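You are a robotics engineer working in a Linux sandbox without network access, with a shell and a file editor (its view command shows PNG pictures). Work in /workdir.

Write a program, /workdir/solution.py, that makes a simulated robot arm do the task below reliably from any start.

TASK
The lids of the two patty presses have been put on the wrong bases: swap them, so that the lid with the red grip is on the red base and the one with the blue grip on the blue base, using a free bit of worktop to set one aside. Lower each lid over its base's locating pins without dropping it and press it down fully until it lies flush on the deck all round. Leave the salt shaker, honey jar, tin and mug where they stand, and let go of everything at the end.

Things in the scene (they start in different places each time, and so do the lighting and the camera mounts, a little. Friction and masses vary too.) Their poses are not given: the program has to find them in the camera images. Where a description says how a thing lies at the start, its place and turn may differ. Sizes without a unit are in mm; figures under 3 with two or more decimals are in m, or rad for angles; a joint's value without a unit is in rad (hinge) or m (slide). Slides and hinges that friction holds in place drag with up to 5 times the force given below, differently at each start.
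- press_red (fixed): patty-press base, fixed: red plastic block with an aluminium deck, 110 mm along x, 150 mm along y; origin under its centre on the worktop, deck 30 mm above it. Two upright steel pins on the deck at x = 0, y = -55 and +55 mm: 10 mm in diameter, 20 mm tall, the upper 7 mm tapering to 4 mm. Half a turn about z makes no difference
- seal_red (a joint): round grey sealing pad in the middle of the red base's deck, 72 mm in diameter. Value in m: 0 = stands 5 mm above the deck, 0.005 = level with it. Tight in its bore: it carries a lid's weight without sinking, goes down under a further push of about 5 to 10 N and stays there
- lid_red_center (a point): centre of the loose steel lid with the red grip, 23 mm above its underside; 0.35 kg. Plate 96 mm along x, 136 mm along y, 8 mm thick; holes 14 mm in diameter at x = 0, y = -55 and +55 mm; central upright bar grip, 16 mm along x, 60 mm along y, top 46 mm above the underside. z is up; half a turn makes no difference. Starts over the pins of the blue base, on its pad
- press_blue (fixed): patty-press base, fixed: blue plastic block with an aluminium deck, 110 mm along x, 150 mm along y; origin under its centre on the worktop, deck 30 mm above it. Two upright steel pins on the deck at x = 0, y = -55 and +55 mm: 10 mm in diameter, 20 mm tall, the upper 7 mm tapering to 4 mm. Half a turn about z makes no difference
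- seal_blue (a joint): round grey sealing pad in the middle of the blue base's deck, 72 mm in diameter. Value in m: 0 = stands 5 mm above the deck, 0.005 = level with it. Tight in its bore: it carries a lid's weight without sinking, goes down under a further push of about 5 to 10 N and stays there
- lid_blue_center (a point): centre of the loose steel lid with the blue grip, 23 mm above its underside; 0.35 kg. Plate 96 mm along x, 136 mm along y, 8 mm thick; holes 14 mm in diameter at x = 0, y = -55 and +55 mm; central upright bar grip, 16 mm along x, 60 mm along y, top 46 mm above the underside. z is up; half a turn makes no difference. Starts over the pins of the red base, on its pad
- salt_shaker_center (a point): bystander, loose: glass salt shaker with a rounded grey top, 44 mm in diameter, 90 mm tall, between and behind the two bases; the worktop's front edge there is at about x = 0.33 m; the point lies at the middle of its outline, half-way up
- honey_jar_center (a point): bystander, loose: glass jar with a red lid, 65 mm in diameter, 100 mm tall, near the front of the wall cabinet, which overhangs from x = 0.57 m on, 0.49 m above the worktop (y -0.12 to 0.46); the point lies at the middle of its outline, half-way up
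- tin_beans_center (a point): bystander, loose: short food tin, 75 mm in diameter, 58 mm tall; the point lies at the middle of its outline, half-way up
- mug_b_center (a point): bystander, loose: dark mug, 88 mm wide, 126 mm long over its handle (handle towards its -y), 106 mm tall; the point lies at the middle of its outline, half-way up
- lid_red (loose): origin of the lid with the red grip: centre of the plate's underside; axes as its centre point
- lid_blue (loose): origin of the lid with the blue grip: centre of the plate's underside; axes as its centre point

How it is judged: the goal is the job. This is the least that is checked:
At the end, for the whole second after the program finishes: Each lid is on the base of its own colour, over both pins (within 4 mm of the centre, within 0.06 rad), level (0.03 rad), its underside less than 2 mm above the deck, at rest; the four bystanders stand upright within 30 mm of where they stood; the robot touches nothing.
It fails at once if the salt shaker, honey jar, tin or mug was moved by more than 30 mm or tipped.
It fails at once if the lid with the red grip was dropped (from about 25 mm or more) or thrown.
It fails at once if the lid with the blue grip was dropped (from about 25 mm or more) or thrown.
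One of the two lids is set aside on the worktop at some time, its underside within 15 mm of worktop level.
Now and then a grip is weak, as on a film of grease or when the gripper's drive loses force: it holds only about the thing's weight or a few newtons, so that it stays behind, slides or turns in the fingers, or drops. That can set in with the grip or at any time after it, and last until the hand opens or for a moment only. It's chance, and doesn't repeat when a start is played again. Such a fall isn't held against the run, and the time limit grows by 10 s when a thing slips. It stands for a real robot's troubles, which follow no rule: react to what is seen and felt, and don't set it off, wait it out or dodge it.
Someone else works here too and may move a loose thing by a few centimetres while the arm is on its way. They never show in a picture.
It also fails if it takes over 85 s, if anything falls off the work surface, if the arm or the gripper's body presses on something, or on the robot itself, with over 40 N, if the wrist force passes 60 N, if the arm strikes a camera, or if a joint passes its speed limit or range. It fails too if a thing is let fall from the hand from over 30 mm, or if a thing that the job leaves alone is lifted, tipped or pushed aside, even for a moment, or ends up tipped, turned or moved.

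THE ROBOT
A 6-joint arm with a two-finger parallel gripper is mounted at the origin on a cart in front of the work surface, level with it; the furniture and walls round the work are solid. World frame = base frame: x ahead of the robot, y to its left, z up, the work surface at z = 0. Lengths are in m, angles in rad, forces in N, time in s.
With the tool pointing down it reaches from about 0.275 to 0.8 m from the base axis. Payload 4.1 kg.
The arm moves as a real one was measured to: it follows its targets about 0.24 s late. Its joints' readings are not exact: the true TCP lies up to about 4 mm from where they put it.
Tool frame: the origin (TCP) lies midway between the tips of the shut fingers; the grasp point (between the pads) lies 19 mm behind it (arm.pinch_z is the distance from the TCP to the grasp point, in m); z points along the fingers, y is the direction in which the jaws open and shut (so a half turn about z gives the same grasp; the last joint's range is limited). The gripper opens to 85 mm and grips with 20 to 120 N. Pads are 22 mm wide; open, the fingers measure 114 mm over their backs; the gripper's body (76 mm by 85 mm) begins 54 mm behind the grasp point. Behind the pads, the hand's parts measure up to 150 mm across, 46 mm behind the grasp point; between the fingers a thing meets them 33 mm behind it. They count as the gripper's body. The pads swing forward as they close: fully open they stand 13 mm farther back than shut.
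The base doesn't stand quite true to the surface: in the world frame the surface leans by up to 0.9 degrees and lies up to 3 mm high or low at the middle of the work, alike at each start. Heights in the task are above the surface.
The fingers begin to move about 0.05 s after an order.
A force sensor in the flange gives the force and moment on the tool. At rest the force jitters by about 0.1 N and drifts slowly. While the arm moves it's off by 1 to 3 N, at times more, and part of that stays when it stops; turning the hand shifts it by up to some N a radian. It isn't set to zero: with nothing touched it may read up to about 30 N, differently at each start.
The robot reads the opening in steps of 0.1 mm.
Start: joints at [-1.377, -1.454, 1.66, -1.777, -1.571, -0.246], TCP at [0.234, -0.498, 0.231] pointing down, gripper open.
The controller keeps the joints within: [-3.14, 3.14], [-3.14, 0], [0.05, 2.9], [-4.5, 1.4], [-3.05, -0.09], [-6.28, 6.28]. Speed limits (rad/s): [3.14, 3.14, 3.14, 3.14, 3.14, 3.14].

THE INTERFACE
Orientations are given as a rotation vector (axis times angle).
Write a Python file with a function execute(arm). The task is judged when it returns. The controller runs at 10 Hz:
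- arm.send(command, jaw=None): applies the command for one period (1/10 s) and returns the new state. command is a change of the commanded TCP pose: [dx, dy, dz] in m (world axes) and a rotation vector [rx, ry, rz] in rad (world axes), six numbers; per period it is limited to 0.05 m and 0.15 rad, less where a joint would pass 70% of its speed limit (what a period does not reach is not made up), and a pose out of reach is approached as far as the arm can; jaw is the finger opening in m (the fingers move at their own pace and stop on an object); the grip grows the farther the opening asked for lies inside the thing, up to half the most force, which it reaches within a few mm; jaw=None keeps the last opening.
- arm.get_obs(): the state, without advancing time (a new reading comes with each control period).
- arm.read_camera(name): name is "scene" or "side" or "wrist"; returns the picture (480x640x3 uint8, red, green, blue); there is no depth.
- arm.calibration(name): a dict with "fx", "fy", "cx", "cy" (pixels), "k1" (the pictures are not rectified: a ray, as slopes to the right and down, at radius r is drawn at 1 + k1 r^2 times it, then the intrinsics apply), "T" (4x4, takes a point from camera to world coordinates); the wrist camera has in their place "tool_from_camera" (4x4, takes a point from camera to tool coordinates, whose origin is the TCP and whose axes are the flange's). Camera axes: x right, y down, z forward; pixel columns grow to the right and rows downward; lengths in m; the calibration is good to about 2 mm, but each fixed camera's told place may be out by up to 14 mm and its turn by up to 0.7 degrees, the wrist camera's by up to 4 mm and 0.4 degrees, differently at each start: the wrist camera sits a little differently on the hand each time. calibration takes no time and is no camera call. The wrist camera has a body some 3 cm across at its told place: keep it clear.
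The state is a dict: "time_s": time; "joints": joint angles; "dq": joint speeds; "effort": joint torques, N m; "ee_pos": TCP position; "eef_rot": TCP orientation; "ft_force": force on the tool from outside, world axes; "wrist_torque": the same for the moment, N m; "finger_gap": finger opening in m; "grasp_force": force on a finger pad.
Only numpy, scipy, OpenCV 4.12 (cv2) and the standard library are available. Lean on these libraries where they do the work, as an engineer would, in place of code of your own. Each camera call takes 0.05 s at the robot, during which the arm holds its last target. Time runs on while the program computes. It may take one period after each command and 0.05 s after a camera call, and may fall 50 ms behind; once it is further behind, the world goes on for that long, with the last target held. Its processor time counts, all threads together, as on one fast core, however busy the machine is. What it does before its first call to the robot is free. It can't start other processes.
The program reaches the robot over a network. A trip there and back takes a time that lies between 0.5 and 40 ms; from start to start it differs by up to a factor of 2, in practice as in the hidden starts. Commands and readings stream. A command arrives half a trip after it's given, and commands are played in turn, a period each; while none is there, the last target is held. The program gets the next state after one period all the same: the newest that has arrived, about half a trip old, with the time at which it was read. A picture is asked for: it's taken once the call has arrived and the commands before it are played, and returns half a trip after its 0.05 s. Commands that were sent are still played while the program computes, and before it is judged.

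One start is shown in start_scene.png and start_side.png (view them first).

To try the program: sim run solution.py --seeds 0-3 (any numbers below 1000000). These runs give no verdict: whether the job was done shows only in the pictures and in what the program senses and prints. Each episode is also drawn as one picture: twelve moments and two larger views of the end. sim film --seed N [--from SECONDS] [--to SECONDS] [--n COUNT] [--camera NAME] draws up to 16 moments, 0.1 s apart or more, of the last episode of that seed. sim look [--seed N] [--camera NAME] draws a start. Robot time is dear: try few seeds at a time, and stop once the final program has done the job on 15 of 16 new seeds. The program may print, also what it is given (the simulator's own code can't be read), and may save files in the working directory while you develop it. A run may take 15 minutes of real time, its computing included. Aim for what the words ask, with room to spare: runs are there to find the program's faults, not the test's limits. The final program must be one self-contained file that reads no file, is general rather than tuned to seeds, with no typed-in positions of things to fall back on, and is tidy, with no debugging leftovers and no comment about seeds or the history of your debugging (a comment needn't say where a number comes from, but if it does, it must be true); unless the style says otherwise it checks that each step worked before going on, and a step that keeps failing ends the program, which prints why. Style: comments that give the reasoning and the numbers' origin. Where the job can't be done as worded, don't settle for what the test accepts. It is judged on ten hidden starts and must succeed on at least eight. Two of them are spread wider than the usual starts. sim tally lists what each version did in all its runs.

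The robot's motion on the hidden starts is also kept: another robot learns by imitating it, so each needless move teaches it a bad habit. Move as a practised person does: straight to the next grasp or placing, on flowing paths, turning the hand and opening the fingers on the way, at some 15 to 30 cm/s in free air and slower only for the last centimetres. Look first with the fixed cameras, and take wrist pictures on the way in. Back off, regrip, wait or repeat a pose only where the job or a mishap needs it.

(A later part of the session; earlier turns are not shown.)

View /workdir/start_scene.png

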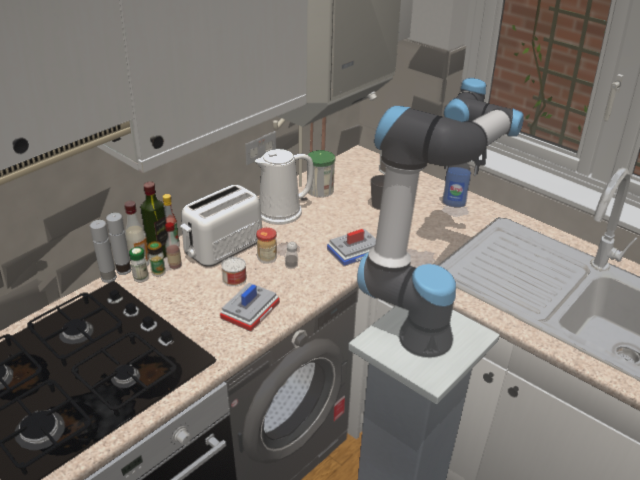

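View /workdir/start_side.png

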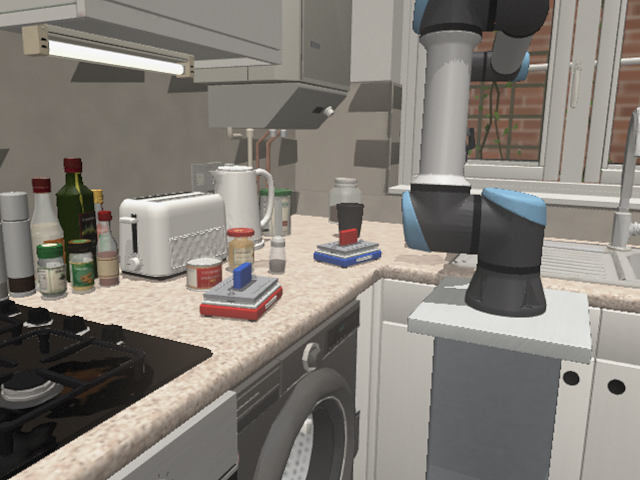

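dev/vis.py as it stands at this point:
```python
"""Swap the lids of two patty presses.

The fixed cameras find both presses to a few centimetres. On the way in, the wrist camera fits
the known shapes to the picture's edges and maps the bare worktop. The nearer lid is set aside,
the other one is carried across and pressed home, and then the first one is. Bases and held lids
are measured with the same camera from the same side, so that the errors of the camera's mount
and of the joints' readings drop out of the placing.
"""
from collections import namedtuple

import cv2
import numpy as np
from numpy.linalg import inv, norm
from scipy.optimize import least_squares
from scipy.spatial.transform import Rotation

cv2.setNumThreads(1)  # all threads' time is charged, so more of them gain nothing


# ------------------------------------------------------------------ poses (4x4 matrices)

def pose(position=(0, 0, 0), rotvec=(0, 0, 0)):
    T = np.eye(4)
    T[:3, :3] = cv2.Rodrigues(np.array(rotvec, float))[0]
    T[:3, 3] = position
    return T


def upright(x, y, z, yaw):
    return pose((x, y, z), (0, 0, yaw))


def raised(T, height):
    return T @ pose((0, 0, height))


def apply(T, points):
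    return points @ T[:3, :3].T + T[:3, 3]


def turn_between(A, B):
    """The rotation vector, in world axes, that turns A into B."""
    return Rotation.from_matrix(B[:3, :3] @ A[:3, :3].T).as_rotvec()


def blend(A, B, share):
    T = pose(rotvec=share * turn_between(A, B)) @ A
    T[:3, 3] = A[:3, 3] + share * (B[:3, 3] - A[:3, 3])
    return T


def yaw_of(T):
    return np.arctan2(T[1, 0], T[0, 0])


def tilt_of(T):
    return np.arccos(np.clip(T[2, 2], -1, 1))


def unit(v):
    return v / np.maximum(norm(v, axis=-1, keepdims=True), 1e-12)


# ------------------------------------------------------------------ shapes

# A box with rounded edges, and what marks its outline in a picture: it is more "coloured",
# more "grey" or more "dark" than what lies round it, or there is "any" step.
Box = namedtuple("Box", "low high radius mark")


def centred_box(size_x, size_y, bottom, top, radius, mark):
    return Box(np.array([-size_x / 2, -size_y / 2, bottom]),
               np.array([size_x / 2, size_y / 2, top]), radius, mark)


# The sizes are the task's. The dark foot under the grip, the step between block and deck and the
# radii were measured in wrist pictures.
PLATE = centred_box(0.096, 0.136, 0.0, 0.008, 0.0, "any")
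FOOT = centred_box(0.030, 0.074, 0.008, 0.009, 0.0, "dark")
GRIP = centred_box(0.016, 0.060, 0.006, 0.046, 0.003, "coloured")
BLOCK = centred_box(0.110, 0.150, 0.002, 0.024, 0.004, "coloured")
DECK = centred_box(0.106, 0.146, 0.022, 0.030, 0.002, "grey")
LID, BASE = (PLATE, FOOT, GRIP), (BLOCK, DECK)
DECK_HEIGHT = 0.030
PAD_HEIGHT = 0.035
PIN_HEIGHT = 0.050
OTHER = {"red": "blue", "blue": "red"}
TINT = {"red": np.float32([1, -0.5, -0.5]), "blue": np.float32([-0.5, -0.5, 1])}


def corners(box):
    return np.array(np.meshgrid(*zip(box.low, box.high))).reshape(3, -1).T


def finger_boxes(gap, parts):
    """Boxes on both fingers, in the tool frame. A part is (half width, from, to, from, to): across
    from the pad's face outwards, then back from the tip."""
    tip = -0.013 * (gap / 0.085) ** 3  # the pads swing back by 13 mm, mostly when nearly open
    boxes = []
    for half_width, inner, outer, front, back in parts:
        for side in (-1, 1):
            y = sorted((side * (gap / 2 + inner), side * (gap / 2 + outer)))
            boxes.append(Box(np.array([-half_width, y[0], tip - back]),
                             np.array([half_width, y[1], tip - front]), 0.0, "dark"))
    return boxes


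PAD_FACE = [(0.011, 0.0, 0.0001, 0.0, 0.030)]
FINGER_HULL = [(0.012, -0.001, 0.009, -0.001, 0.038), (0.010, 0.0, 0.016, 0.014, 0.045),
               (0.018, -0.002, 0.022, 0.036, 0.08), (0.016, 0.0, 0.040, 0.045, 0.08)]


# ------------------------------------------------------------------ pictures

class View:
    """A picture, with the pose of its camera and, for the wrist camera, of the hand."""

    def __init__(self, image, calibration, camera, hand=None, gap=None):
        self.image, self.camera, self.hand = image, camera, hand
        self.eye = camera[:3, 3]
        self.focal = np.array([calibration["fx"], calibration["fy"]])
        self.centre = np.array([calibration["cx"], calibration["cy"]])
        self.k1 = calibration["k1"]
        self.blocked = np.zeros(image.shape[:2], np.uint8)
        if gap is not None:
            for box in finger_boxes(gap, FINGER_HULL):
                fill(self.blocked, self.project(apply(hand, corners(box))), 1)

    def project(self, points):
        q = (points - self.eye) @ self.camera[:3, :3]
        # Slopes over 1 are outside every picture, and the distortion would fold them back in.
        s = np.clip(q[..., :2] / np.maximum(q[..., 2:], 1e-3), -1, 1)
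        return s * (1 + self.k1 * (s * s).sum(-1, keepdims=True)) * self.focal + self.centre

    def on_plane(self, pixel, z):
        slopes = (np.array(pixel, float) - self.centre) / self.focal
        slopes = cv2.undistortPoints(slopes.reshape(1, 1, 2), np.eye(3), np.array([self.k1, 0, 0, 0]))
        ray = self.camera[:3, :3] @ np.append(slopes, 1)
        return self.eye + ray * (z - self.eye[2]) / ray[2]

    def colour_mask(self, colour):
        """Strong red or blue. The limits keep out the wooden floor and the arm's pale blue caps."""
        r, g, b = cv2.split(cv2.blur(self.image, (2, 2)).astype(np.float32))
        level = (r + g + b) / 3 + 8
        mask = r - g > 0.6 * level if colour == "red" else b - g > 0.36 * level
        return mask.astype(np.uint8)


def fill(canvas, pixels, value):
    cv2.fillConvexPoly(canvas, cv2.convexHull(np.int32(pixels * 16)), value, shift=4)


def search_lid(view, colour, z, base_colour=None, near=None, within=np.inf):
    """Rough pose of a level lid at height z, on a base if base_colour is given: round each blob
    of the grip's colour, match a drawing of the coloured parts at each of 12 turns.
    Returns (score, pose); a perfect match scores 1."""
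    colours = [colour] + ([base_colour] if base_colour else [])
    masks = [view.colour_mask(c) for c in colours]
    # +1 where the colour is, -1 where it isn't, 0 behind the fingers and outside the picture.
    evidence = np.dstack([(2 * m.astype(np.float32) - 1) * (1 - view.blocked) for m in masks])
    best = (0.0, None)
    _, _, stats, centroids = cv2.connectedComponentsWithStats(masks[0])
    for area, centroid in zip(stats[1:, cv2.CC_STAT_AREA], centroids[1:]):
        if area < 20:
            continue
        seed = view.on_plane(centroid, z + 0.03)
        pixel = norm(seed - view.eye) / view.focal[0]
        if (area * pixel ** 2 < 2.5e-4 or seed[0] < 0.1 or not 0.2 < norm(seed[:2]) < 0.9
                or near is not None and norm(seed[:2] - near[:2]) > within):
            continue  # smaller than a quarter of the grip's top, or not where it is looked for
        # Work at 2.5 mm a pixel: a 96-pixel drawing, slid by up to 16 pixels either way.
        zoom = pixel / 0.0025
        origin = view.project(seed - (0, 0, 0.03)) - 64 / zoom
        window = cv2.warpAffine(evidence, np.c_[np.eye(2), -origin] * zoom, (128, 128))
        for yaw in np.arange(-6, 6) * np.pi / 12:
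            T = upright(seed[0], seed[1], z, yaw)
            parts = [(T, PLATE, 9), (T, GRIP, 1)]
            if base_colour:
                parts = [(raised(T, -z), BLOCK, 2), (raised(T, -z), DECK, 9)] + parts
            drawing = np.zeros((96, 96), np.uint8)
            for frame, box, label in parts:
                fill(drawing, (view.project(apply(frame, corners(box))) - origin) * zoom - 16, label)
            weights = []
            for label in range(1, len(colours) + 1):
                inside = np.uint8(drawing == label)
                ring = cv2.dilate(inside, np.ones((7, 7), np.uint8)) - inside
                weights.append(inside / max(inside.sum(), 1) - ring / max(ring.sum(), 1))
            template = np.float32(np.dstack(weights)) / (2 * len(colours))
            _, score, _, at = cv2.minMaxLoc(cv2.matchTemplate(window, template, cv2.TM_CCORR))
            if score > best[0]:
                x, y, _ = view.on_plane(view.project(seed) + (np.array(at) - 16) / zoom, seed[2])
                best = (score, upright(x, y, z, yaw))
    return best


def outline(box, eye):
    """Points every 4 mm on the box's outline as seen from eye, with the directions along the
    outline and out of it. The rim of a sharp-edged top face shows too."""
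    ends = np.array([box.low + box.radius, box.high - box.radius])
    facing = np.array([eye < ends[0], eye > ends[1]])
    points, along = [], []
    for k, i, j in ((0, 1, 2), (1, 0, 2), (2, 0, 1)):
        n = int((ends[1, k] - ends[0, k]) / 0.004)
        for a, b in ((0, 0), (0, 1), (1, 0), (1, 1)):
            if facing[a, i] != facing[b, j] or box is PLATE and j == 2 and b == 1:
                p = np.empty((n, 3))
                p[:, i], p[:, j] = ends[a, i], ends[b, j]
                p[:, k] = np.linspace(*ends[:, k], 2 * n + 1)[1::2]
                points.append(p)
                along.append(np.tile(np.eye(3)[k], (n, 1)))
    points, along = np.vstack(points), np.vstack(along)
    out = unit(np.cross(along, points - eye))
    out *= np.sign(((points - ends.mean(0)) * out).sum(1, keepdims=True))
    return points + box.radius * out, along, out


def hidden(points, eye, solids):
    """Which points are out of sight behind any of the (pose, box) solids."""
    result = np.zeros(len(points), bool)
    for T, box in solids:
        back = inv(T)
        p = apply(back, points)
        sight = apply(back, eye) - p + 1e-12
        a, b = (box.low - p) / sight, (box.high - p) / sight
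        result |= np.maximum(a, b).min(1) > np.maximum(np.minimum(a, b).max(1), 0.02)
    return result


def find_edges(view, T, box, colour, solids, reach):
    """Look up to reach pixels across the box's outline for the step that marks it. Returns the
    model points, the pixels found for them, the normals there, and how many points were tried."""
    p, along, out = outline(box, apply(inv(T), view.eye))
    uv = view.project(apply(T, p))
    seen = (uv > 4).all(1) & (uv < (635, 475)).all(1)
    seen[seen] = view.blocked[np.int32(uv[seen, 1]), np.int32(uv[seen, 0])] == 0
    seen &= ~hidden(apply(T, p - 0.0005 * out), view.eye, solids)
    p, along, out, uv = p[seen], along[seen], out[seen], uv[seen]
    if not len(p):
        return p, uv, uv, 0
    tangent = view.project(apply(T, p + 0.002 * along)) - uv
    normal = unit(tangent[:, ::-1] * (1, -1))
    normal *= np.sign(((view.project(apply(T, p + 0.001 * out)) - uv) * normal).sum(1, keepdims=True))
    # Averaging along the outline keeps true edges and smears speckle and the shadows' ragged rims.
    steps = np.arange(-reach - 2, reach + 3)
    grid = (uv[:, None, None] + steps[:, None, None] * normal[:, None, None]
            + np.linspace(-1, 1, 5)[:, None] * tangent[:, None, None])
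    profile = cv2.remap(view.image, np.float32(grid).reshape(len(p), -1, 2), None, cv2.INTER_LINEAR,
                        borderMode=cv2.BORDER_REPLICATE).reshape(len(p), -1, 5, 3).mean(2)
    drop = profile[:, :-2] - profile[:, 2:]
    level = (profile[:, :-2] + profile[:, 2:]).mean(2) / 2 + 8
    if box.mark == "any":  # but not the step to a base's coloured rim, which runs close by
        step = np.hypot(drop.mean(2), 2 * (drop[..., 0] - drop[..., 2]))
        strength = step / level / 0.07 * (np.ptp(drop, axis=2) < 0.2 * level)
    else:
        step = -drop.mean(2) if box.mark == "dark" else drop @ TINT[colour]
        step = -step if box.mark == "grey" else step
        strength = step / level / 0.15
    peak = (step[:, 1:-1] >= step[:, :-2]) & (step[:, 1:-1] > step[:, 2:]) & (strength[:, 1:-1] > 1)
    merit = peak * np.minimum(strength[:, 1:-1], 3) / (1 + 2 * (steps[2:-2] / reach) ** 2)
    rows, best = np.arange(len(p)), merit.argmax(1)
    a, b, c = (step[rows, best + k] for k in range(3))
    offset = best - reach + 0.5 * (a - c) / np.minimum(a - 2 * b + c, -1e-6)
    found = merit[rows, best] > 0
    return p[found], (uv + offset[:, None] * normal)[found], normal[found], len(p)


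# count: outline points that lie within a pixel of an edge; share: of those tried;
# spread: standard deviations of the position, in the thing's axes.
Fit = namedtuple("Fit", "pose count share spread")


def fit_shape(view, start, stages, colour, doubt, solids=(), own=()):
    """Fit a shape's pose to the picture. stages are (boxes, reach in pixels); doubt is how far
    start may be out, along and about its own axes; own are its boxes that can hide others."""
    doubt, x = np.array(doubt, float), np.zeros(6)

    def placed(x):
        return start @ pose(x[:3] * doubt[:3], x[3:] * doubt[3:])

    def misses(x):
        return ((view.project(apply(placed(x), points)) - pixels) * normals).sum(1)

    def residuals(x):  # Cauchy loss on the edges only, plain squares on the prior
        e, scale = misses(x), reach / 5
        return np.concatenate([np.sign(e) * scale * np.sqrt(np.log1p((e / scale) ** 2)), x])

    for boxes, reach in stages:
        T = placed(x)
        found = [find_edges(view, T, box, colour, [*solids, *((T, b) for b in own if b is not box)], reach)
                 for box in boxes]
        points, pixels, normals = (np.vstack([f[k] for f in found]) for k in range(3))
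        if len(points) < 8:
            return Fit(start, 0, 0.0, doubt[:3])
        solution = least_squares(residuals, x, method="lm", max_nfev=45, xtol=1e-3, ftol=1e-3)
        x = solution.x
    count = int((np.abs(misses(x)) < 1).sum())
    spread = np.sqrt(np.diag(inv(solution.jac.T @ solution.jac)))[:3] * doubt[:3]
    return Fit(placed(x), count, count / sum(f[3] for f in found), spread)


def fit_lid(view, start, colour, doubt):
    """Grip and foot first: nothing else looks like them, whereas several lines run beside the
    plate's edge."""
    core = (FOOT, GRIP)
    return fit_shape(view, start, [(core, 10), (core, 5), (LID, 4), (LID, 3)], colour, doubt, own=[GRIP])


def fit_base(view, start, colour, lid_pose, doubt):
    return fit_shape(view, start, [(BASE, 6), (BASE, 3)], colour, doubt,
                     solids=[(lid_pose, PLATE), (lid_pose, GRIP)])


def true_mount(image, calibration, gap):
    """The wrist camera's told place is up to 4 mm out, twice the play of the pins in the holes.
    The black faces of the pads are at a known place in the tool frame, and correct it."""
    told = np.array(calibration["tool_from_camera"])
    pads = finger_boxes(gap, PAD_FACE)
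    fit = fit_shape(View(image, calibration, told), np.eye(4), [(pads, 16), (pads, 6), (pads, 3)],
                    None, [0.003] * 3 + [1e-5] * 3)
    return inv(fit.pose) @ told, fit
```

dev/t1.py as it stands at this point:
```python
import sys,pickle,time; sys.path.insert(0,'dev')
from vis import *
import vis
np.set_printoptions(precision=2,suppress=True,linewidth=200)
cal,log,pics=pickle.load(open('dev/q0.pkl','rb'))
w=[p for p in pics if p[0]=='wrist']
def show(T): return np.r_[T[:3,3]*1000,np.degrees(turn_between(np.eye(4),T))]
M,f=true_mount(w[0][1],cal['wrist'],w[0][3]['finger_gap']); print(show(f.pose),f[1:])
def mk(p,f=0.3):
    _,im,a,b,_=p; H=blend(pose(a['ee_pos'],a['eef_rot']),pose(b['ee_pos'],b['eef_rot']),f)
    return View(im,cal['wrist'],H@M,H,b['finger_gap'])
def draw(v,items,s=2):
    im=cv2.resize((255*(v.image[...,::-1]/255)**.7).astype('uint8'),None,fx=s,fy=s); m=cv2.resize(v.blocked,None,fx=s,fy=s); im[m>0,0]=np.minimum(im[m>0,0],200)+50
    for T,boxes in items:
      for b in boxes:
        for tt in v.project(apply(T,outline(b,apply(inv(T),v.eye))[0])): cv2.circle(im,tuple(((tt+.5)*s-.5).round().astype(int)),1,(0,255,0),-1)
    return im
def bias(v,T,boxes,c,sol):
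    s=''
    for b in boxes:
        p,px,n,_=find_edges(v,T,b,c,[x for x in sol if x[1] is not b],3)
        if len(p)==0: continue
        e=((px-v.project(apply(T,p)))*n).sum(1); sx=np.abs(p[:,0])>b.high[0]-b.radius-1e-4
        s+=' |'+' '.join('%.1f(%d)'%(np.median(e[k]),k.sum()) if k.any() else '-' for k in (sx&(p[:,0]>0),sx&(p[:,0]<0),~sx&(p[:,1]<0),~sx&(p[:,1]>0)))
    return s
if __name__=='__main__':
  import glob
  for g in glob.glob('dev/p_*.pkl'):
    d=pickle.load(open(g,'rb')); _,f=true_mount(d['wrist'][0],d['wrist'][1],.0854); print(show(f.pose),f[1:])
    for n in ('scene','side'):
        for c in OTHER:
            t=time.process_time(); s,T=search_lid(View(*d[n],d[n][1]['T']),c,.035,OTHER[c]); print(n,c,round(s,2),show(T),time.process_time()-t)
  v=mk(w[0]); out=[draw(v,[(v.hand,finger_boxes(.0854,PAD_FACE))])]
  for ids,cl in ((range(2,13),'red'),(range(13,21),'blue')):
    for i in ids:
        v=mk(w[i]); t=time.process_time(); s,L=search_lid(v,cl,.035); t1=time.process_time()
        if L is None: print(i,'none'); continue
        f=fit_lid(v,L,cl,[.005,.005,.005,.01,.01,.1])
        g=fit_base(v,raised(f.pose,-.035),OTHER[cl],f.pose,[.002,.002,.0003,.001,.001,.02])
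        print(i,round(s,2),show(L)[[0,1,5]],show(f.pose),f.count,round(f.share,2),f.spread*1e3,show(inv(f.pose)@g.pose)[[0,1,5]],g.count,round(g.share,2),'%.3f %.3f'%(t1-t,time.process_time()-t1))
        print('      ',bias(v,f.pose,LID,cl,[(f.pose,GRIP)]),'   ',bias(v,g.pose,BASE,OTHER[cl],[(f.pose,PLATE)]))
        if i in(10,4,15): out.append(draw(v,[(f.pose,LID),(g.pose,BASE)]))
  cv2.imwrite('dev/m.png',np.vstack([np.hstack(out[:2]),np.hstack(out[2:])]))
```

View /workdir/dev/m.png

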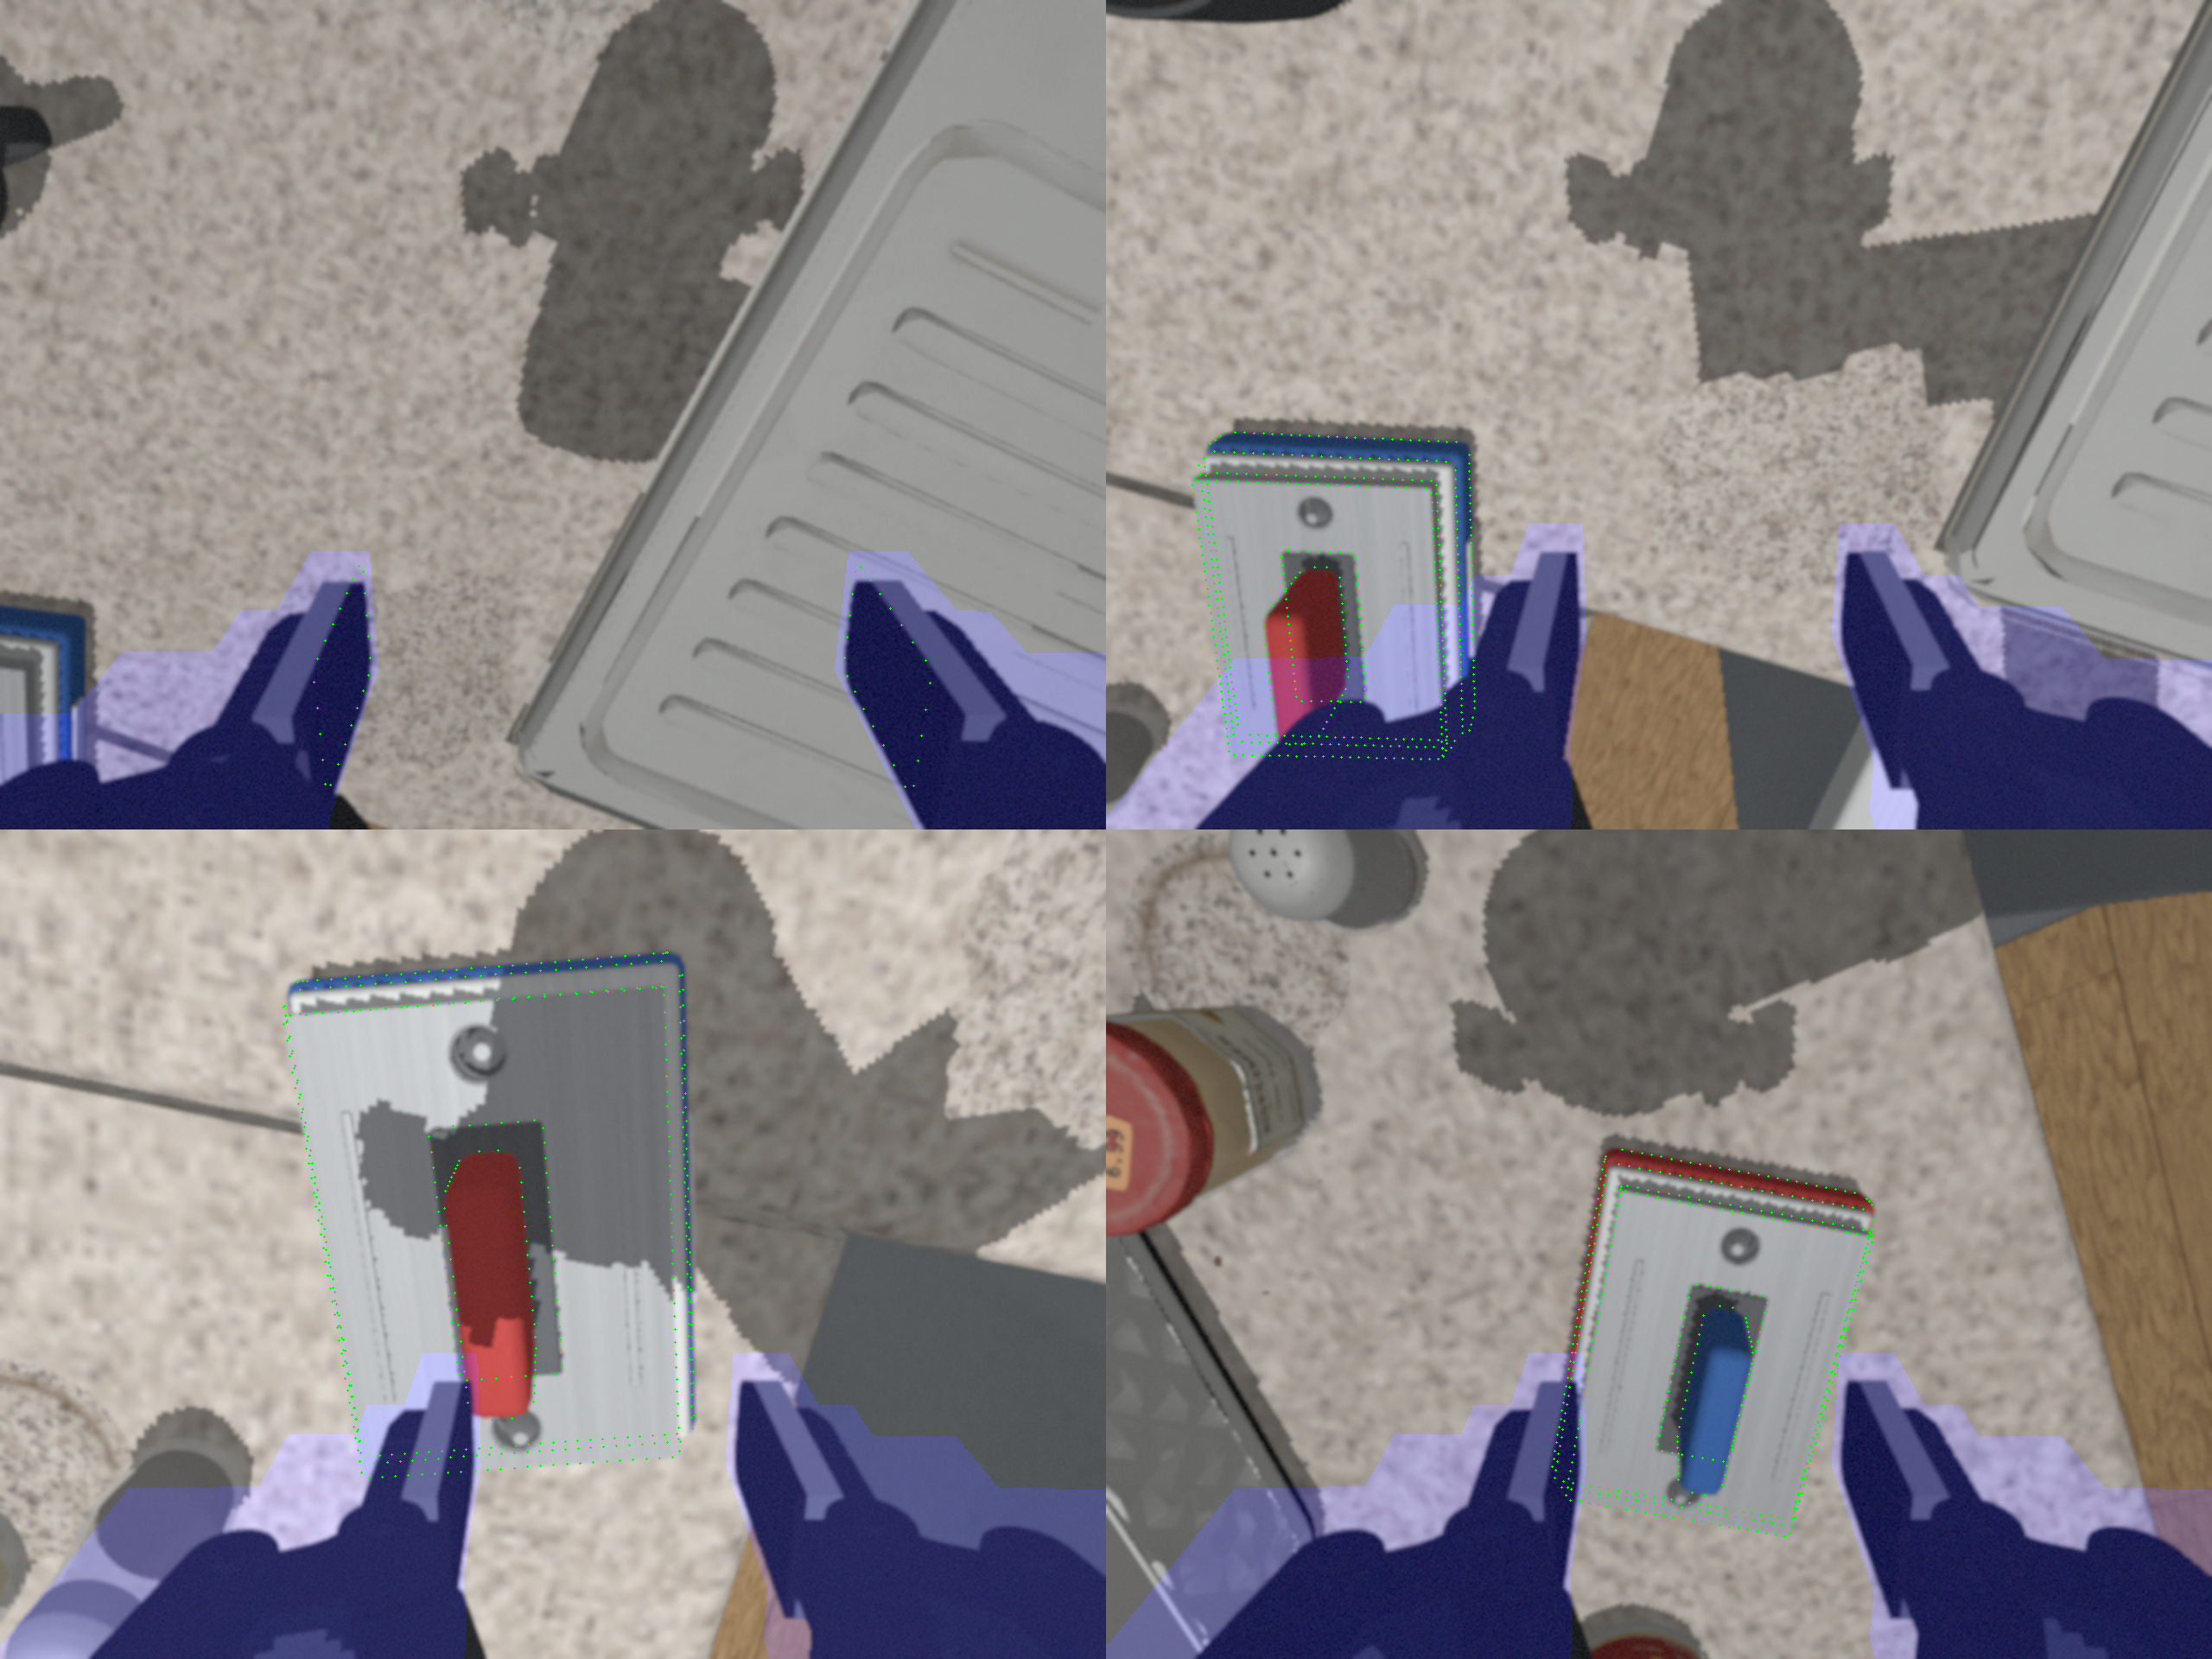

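```bash
cd /workdir; cat > dev/t4.py <<'E'
from t1 import *
vis.PAD_FACE[:]=[(0.011,0.0,0.0075,0.0,0.030)]
R=[];out=[]
for s in range(52,76):
    im=cv2.imread('pics/look_%d.png'%s)[...,::-1].copy(); M,f=true_mount(im,cal['wrist'],.0854); R.append(show(f.pose)[:3]); print(R[-1],f.count,f.spread*1e3)
    if s<56:
        v=View(im,cal['wrist'],M); o=draw(v,[(np.eye(4),finger_boxes(.0854,vis.PAD_FACE))],4); out.append(np.hstack([o[1250:1850,500:950],o[1250:1850,1750:2250]]))
print(np.mean(R,0),np.std(R,0))
cv2.imwrite('dev/m.png',np.vstack([np.hstack(out[:2]),np.hstack(out[2:])]))
E
python3 dev/t4.py
```

View /workdir/dev/m.png

```text
[ 1.13  2.13 -1.3   0.   -0.   -0.  ] (22, 0.4583333333333333, array([0., 0., 0.]))
[2.14 1.14 2.97] 23 [0.22 0.08 0.44]
[-1.44 -0.17  4.87] 19 [0.15 0.09 0.31]
[ 0.42  1.78 -0.61] 17 [0.24 0.11 0.34]
[ 1.54 -0.04 -1.05] 24 [0.2  0.07 0.34]
[ 0.55 -0.48 -1.2 ] 23 [0.19 0.07 0.34]
[ 1.38  2.61 -0.94] 23 [0.19 0.07 0.32]
[-0.81 -1.46  1.64] 24 [0.22 0.08 0.4 ]
[-1.82  2.07  0.86] 22 [0.21 0.08 0.36]
[ 2.92  0.69 -2.43] 24 [0.19 0.07 0.32]
[-4.34  1.02  3.91] 20 [0.15 0.08 0.4 ]
[-0.27  1.92 -0.62] 25 [0.19 0.07 0.32]
[ 2.14 -2.58 -2.35] 23 [0.2  0.07 0.34]
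[-0.67  0.3  -2.18] 23 [0.2  0.07 0.33]
[ 3.84  0.25 -2.64] 24 [0.2  0.08 0.37]
[-0.68  1.51 -2.84] 24 [0.2  0.07 0.32]
[ 0.26 -1.1   0.01] 24 [0.2  0.07 0.35]
[ 1.75  1.24 -1.57] 25 [0.2  0.07 0.31]
[ 2.74  1.11 -1.14] 24 [0.18 0.07 0.27]
[0.08 1.58 1.01] 25 [0.2  0.07 0.36]
[ 0.77  1.32 -3.41] 25 [0.19 0.07 0.32]
[-1.34  1.09  5.97] 21 [0.15 0.08 0.38]
[-0.17 -1.41 -0.44] 25 [0.21 0.08 0.39]
[-1.5   0.12 -1.22] 24 [0.21 0.07 0.28]
[-2.7   1.89  5.29] 12 [0.3  0.13 0.29]
[0.2  0.6  0.08] [1.88 1.27 2.65]
```

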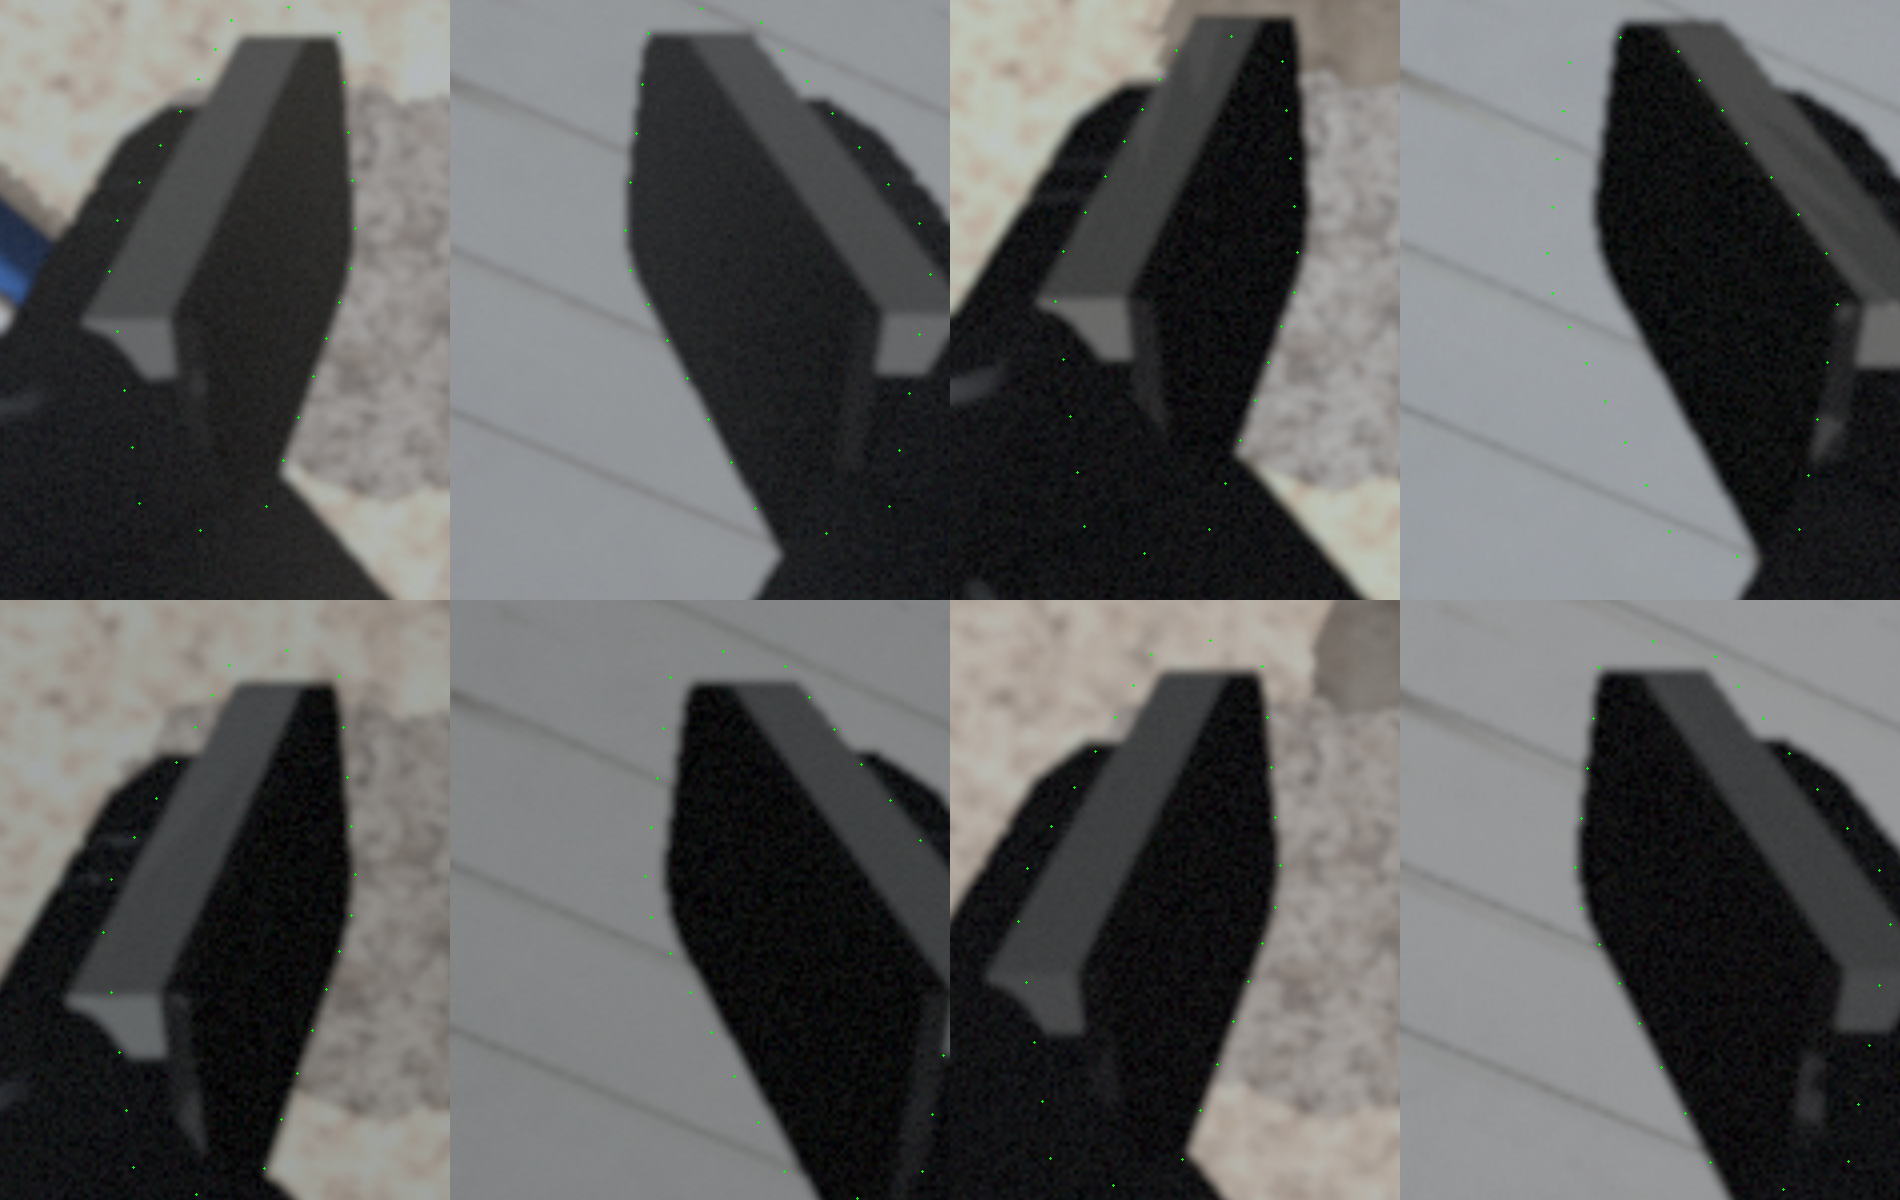

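```bash
cd /workdir; python3 - <<'E'
s=open('dev/vis.py').read()
s=s[:s.index('def true_mount')]+'''def true_mount(image, calibration, gap):
    """The wrist camera's told place is up to 4 mm out, twice the play of the pins in the holes.
    The inner outline of the black pads is at a known place in the tool frame, and corrects it."""
    told = np.array(calibration["tool_from_camera"])
    view, tip = View(image, calibration, told), fingertip(gap)
    outlines = [np.array([[0.011, y, tip], [-0.011, y, tip], [-0.011, y, tip - 0.03]])
                for y in (-gap / 2, gap / 2)]
    rows = int(view.project(outlines[0][0])[1]) + np.arange(25, 100, 2)

    def columns(shift):
        return np.array([np.interp(rows, *view.project(o + shift).T[::-1]) for o in outlines])

    grey = cv2.GaussianBlur(np.float32(image).mean(2), (0, 0), 1)[rows]
    slope = np.gradient(grey, axis=1) / np.sqrt(grey + 10)  # favours the step down to black
    in_range = np.abs(np.arange(640) - columns(0)[..., None]) < 20
    seen = (slope * np.array([1, -1])[:, None, None] * in_range).argmax(2)
    fit = least_squares(lambda mm: np.append(columns(mm / 1000) - seen, mm / 3), np.zeros(3), loss="cauchy")
    if np.median(np.abs(fit.fun)) > 1:
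        raise Failure("the fingers aren't where the wrist camera should see them")
    return pose(-fit.x / 1000) @ told
'''
s=s.replace("(slope * np.array([1, -1])","(slope * np.array([1, -1])" ).replace("[1, -1])[:, None, None]","[1, -1])[:, None, None]")
s=s.replace('''def finger_boxes(gap, parts):
    """Boxes on both fingers, in the tool frame. A part is (half width, from, to, from, to): across
    from the pad's face outwards, then back from the tip."""
    tip = -0.013 * (gap / 0.085) ** 3  # the pads swing back by 13 mm, mostly when nearly open
    boxes = []
    for half_width, inner, outer, front, back in parts:
''','''def fingertip(gap):
    """The tips' z in the tool frame: they swing back by 13 mm, mostly when nearly open."""
    return -0.013 * (gap / 0.085) ** 3


def finger_boxes(gap):
    """Boxes in the tool frame that cover the fingers as the wrist camera sees them: half width,
    extent outwards from the pad's face, extent back from the tip."""
    tip, boxes = fingertip(gap), []
    for half_width, inner, outer, front, back in (
            (0.012, -0.001, 0.009, 0.001, 0.038), (0.008, 0.0, 0.016, 0.016, 0.045),
            (0.016, -0.001, 0.020, 0.040, 0.080), (0.012, 0.0, 0.036, 0.052, 0.080)):
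''')
a=s.index('PAD_FACE ='); b=s.index('# ------------------------------------------------------------------ pictures')
s=s[:a]+s[b:]
s=s.replace('finger_boxes(gap, FINGER_HULL)','finger_boxes(gap)')
s=s.replace('''gain nothing

''','''gain nothing


class Failure(Exception):
    """A step that can't be made to work. It ends the program."""

''')
s=s.replace("np.array([1, -1])[:, None, None]","np.array([-1, 1])[:, None, None]")
open('dev/vis.py','w').write(s)
t=open('dev/t1.py').read()
t=t.replace("M,f=true_mount(w[0][1],cal['wrist'],w[0][3]['finger_gap']); print(show(f.pose),f[1:])","M=true_mount(w[0][1],cal['wrist'],w[0][3]['finger_gap'])")
open('dev/t1.py','w').write(t)
E
cat > dev/t4.py <<'E'
from t1 import *
R=[];out=[]
for s in range(52,76):
    im=cv2.imread('pics/look_%d.png'%s)[...,::-1].copy(); t=time.process_time(); M=true_mount(im,cal['wrist'],.0854); R.append((M-cal['wrist']['tool_from_camera'])[:3,3]*1e3); print(R[-1],time.process_time()-t)
    if s<56:
        v=View(im,cal['wrist'],M); o=draw(v,[(np.eye(4),[Box(np.array([-.011,y,-.043]),np.array([.011,y+1e-5,-.013]),0,'') for y in (-.0427,.0427)])],4); out.append(np.hstack([o[1250:1850,500:950],o[1250:1850,1750:2250]]))
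print(np.mean(R,0),np.std(R,0))
cv2.imwrite('dev/m.png',np.vstack([np.hstack(out[:2]),np.hstack(out[2:])]))
E
python3 dev/t4.py
```

```text
Traceback (most recent call last):
  File "/workdir/dev/t4.py", line 1, in <module>
    from t1 import *
  File "/workdir/dev/t1.py", line 8, in <module>
    M=true_mount(w[0][1],cal['wrist'],w[0][3]['finger_gap'])
  File "/workdir/dev/vis.py", line 336, in true_mount
    raise Failure("the fingers aren't where the wrist camera should see them")
vis.Failure: the fingers aren't where the wrist camera should see them
```

```bash
cd /workdir; sed -i 's/np.array(\[-1, 1\])\[:, None, None\]/np.array([1, -1])[:, None, None]/' dev/vis.py; python3 dev/t4.py
```

View /workdir/dev/m.png

```text
[-2.56 -1.13 -2.2 ] 0.009606500999999934
[-4.61 -1.83 -1.  ] 0.009292590999999906
[-2.04 -2.18  3.42] 0.00959322099999993
[-1.94  0.09  1.69] 0.008337989999999906
[-1.14  0.48  1.71] 0.008505749999999979
[-1.77 -2.57  1.34] 0.008725480000000063
[ 0.36  1.5  -1.07] 0.008748259999999952
[ 1.32 -2.03 -0.29] 0.00898367000000011
[-3.37 -0.6   3.03] 0.009316551000000173
[-1.75 -2.94  2.31] 0.009688641000000109
[-0.07 -1.81  1.03] 0.009403330000000043
[-2.41  2.64  2.76] 0.00952669099999981
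[ 0.32 -0.29  2.43] 0.007669509000000074
[-4.27 -0.16  3.27] 0.00916512100000011
[ 0.24 -1.45  3.5 ] 0.008519749999999826
[-0.71  1.09  0.45] 0.007885799000000082
[-2.19 -1.22  1.9 ] 0.009219911000000192
[-3.27 -1.04  1.76] 0.008734139999999835
[-0.59 -1.5  -0.57] 0.008673049999999849
[-1.14 -1.28  4.01] 0.008681689999999964
[-4.97  1.98 -0.74] 0.009320951000000077
[-0.46  1.5   1.04] 0.008476329999999921
[ 1.   -0.05  1.94] 0.008517700000000072
[-2.15 -3.3  -0.49] 0.008863610000000133
[-1.59 -0.67  1.3 ] [1.69 1.55 1.67]
```

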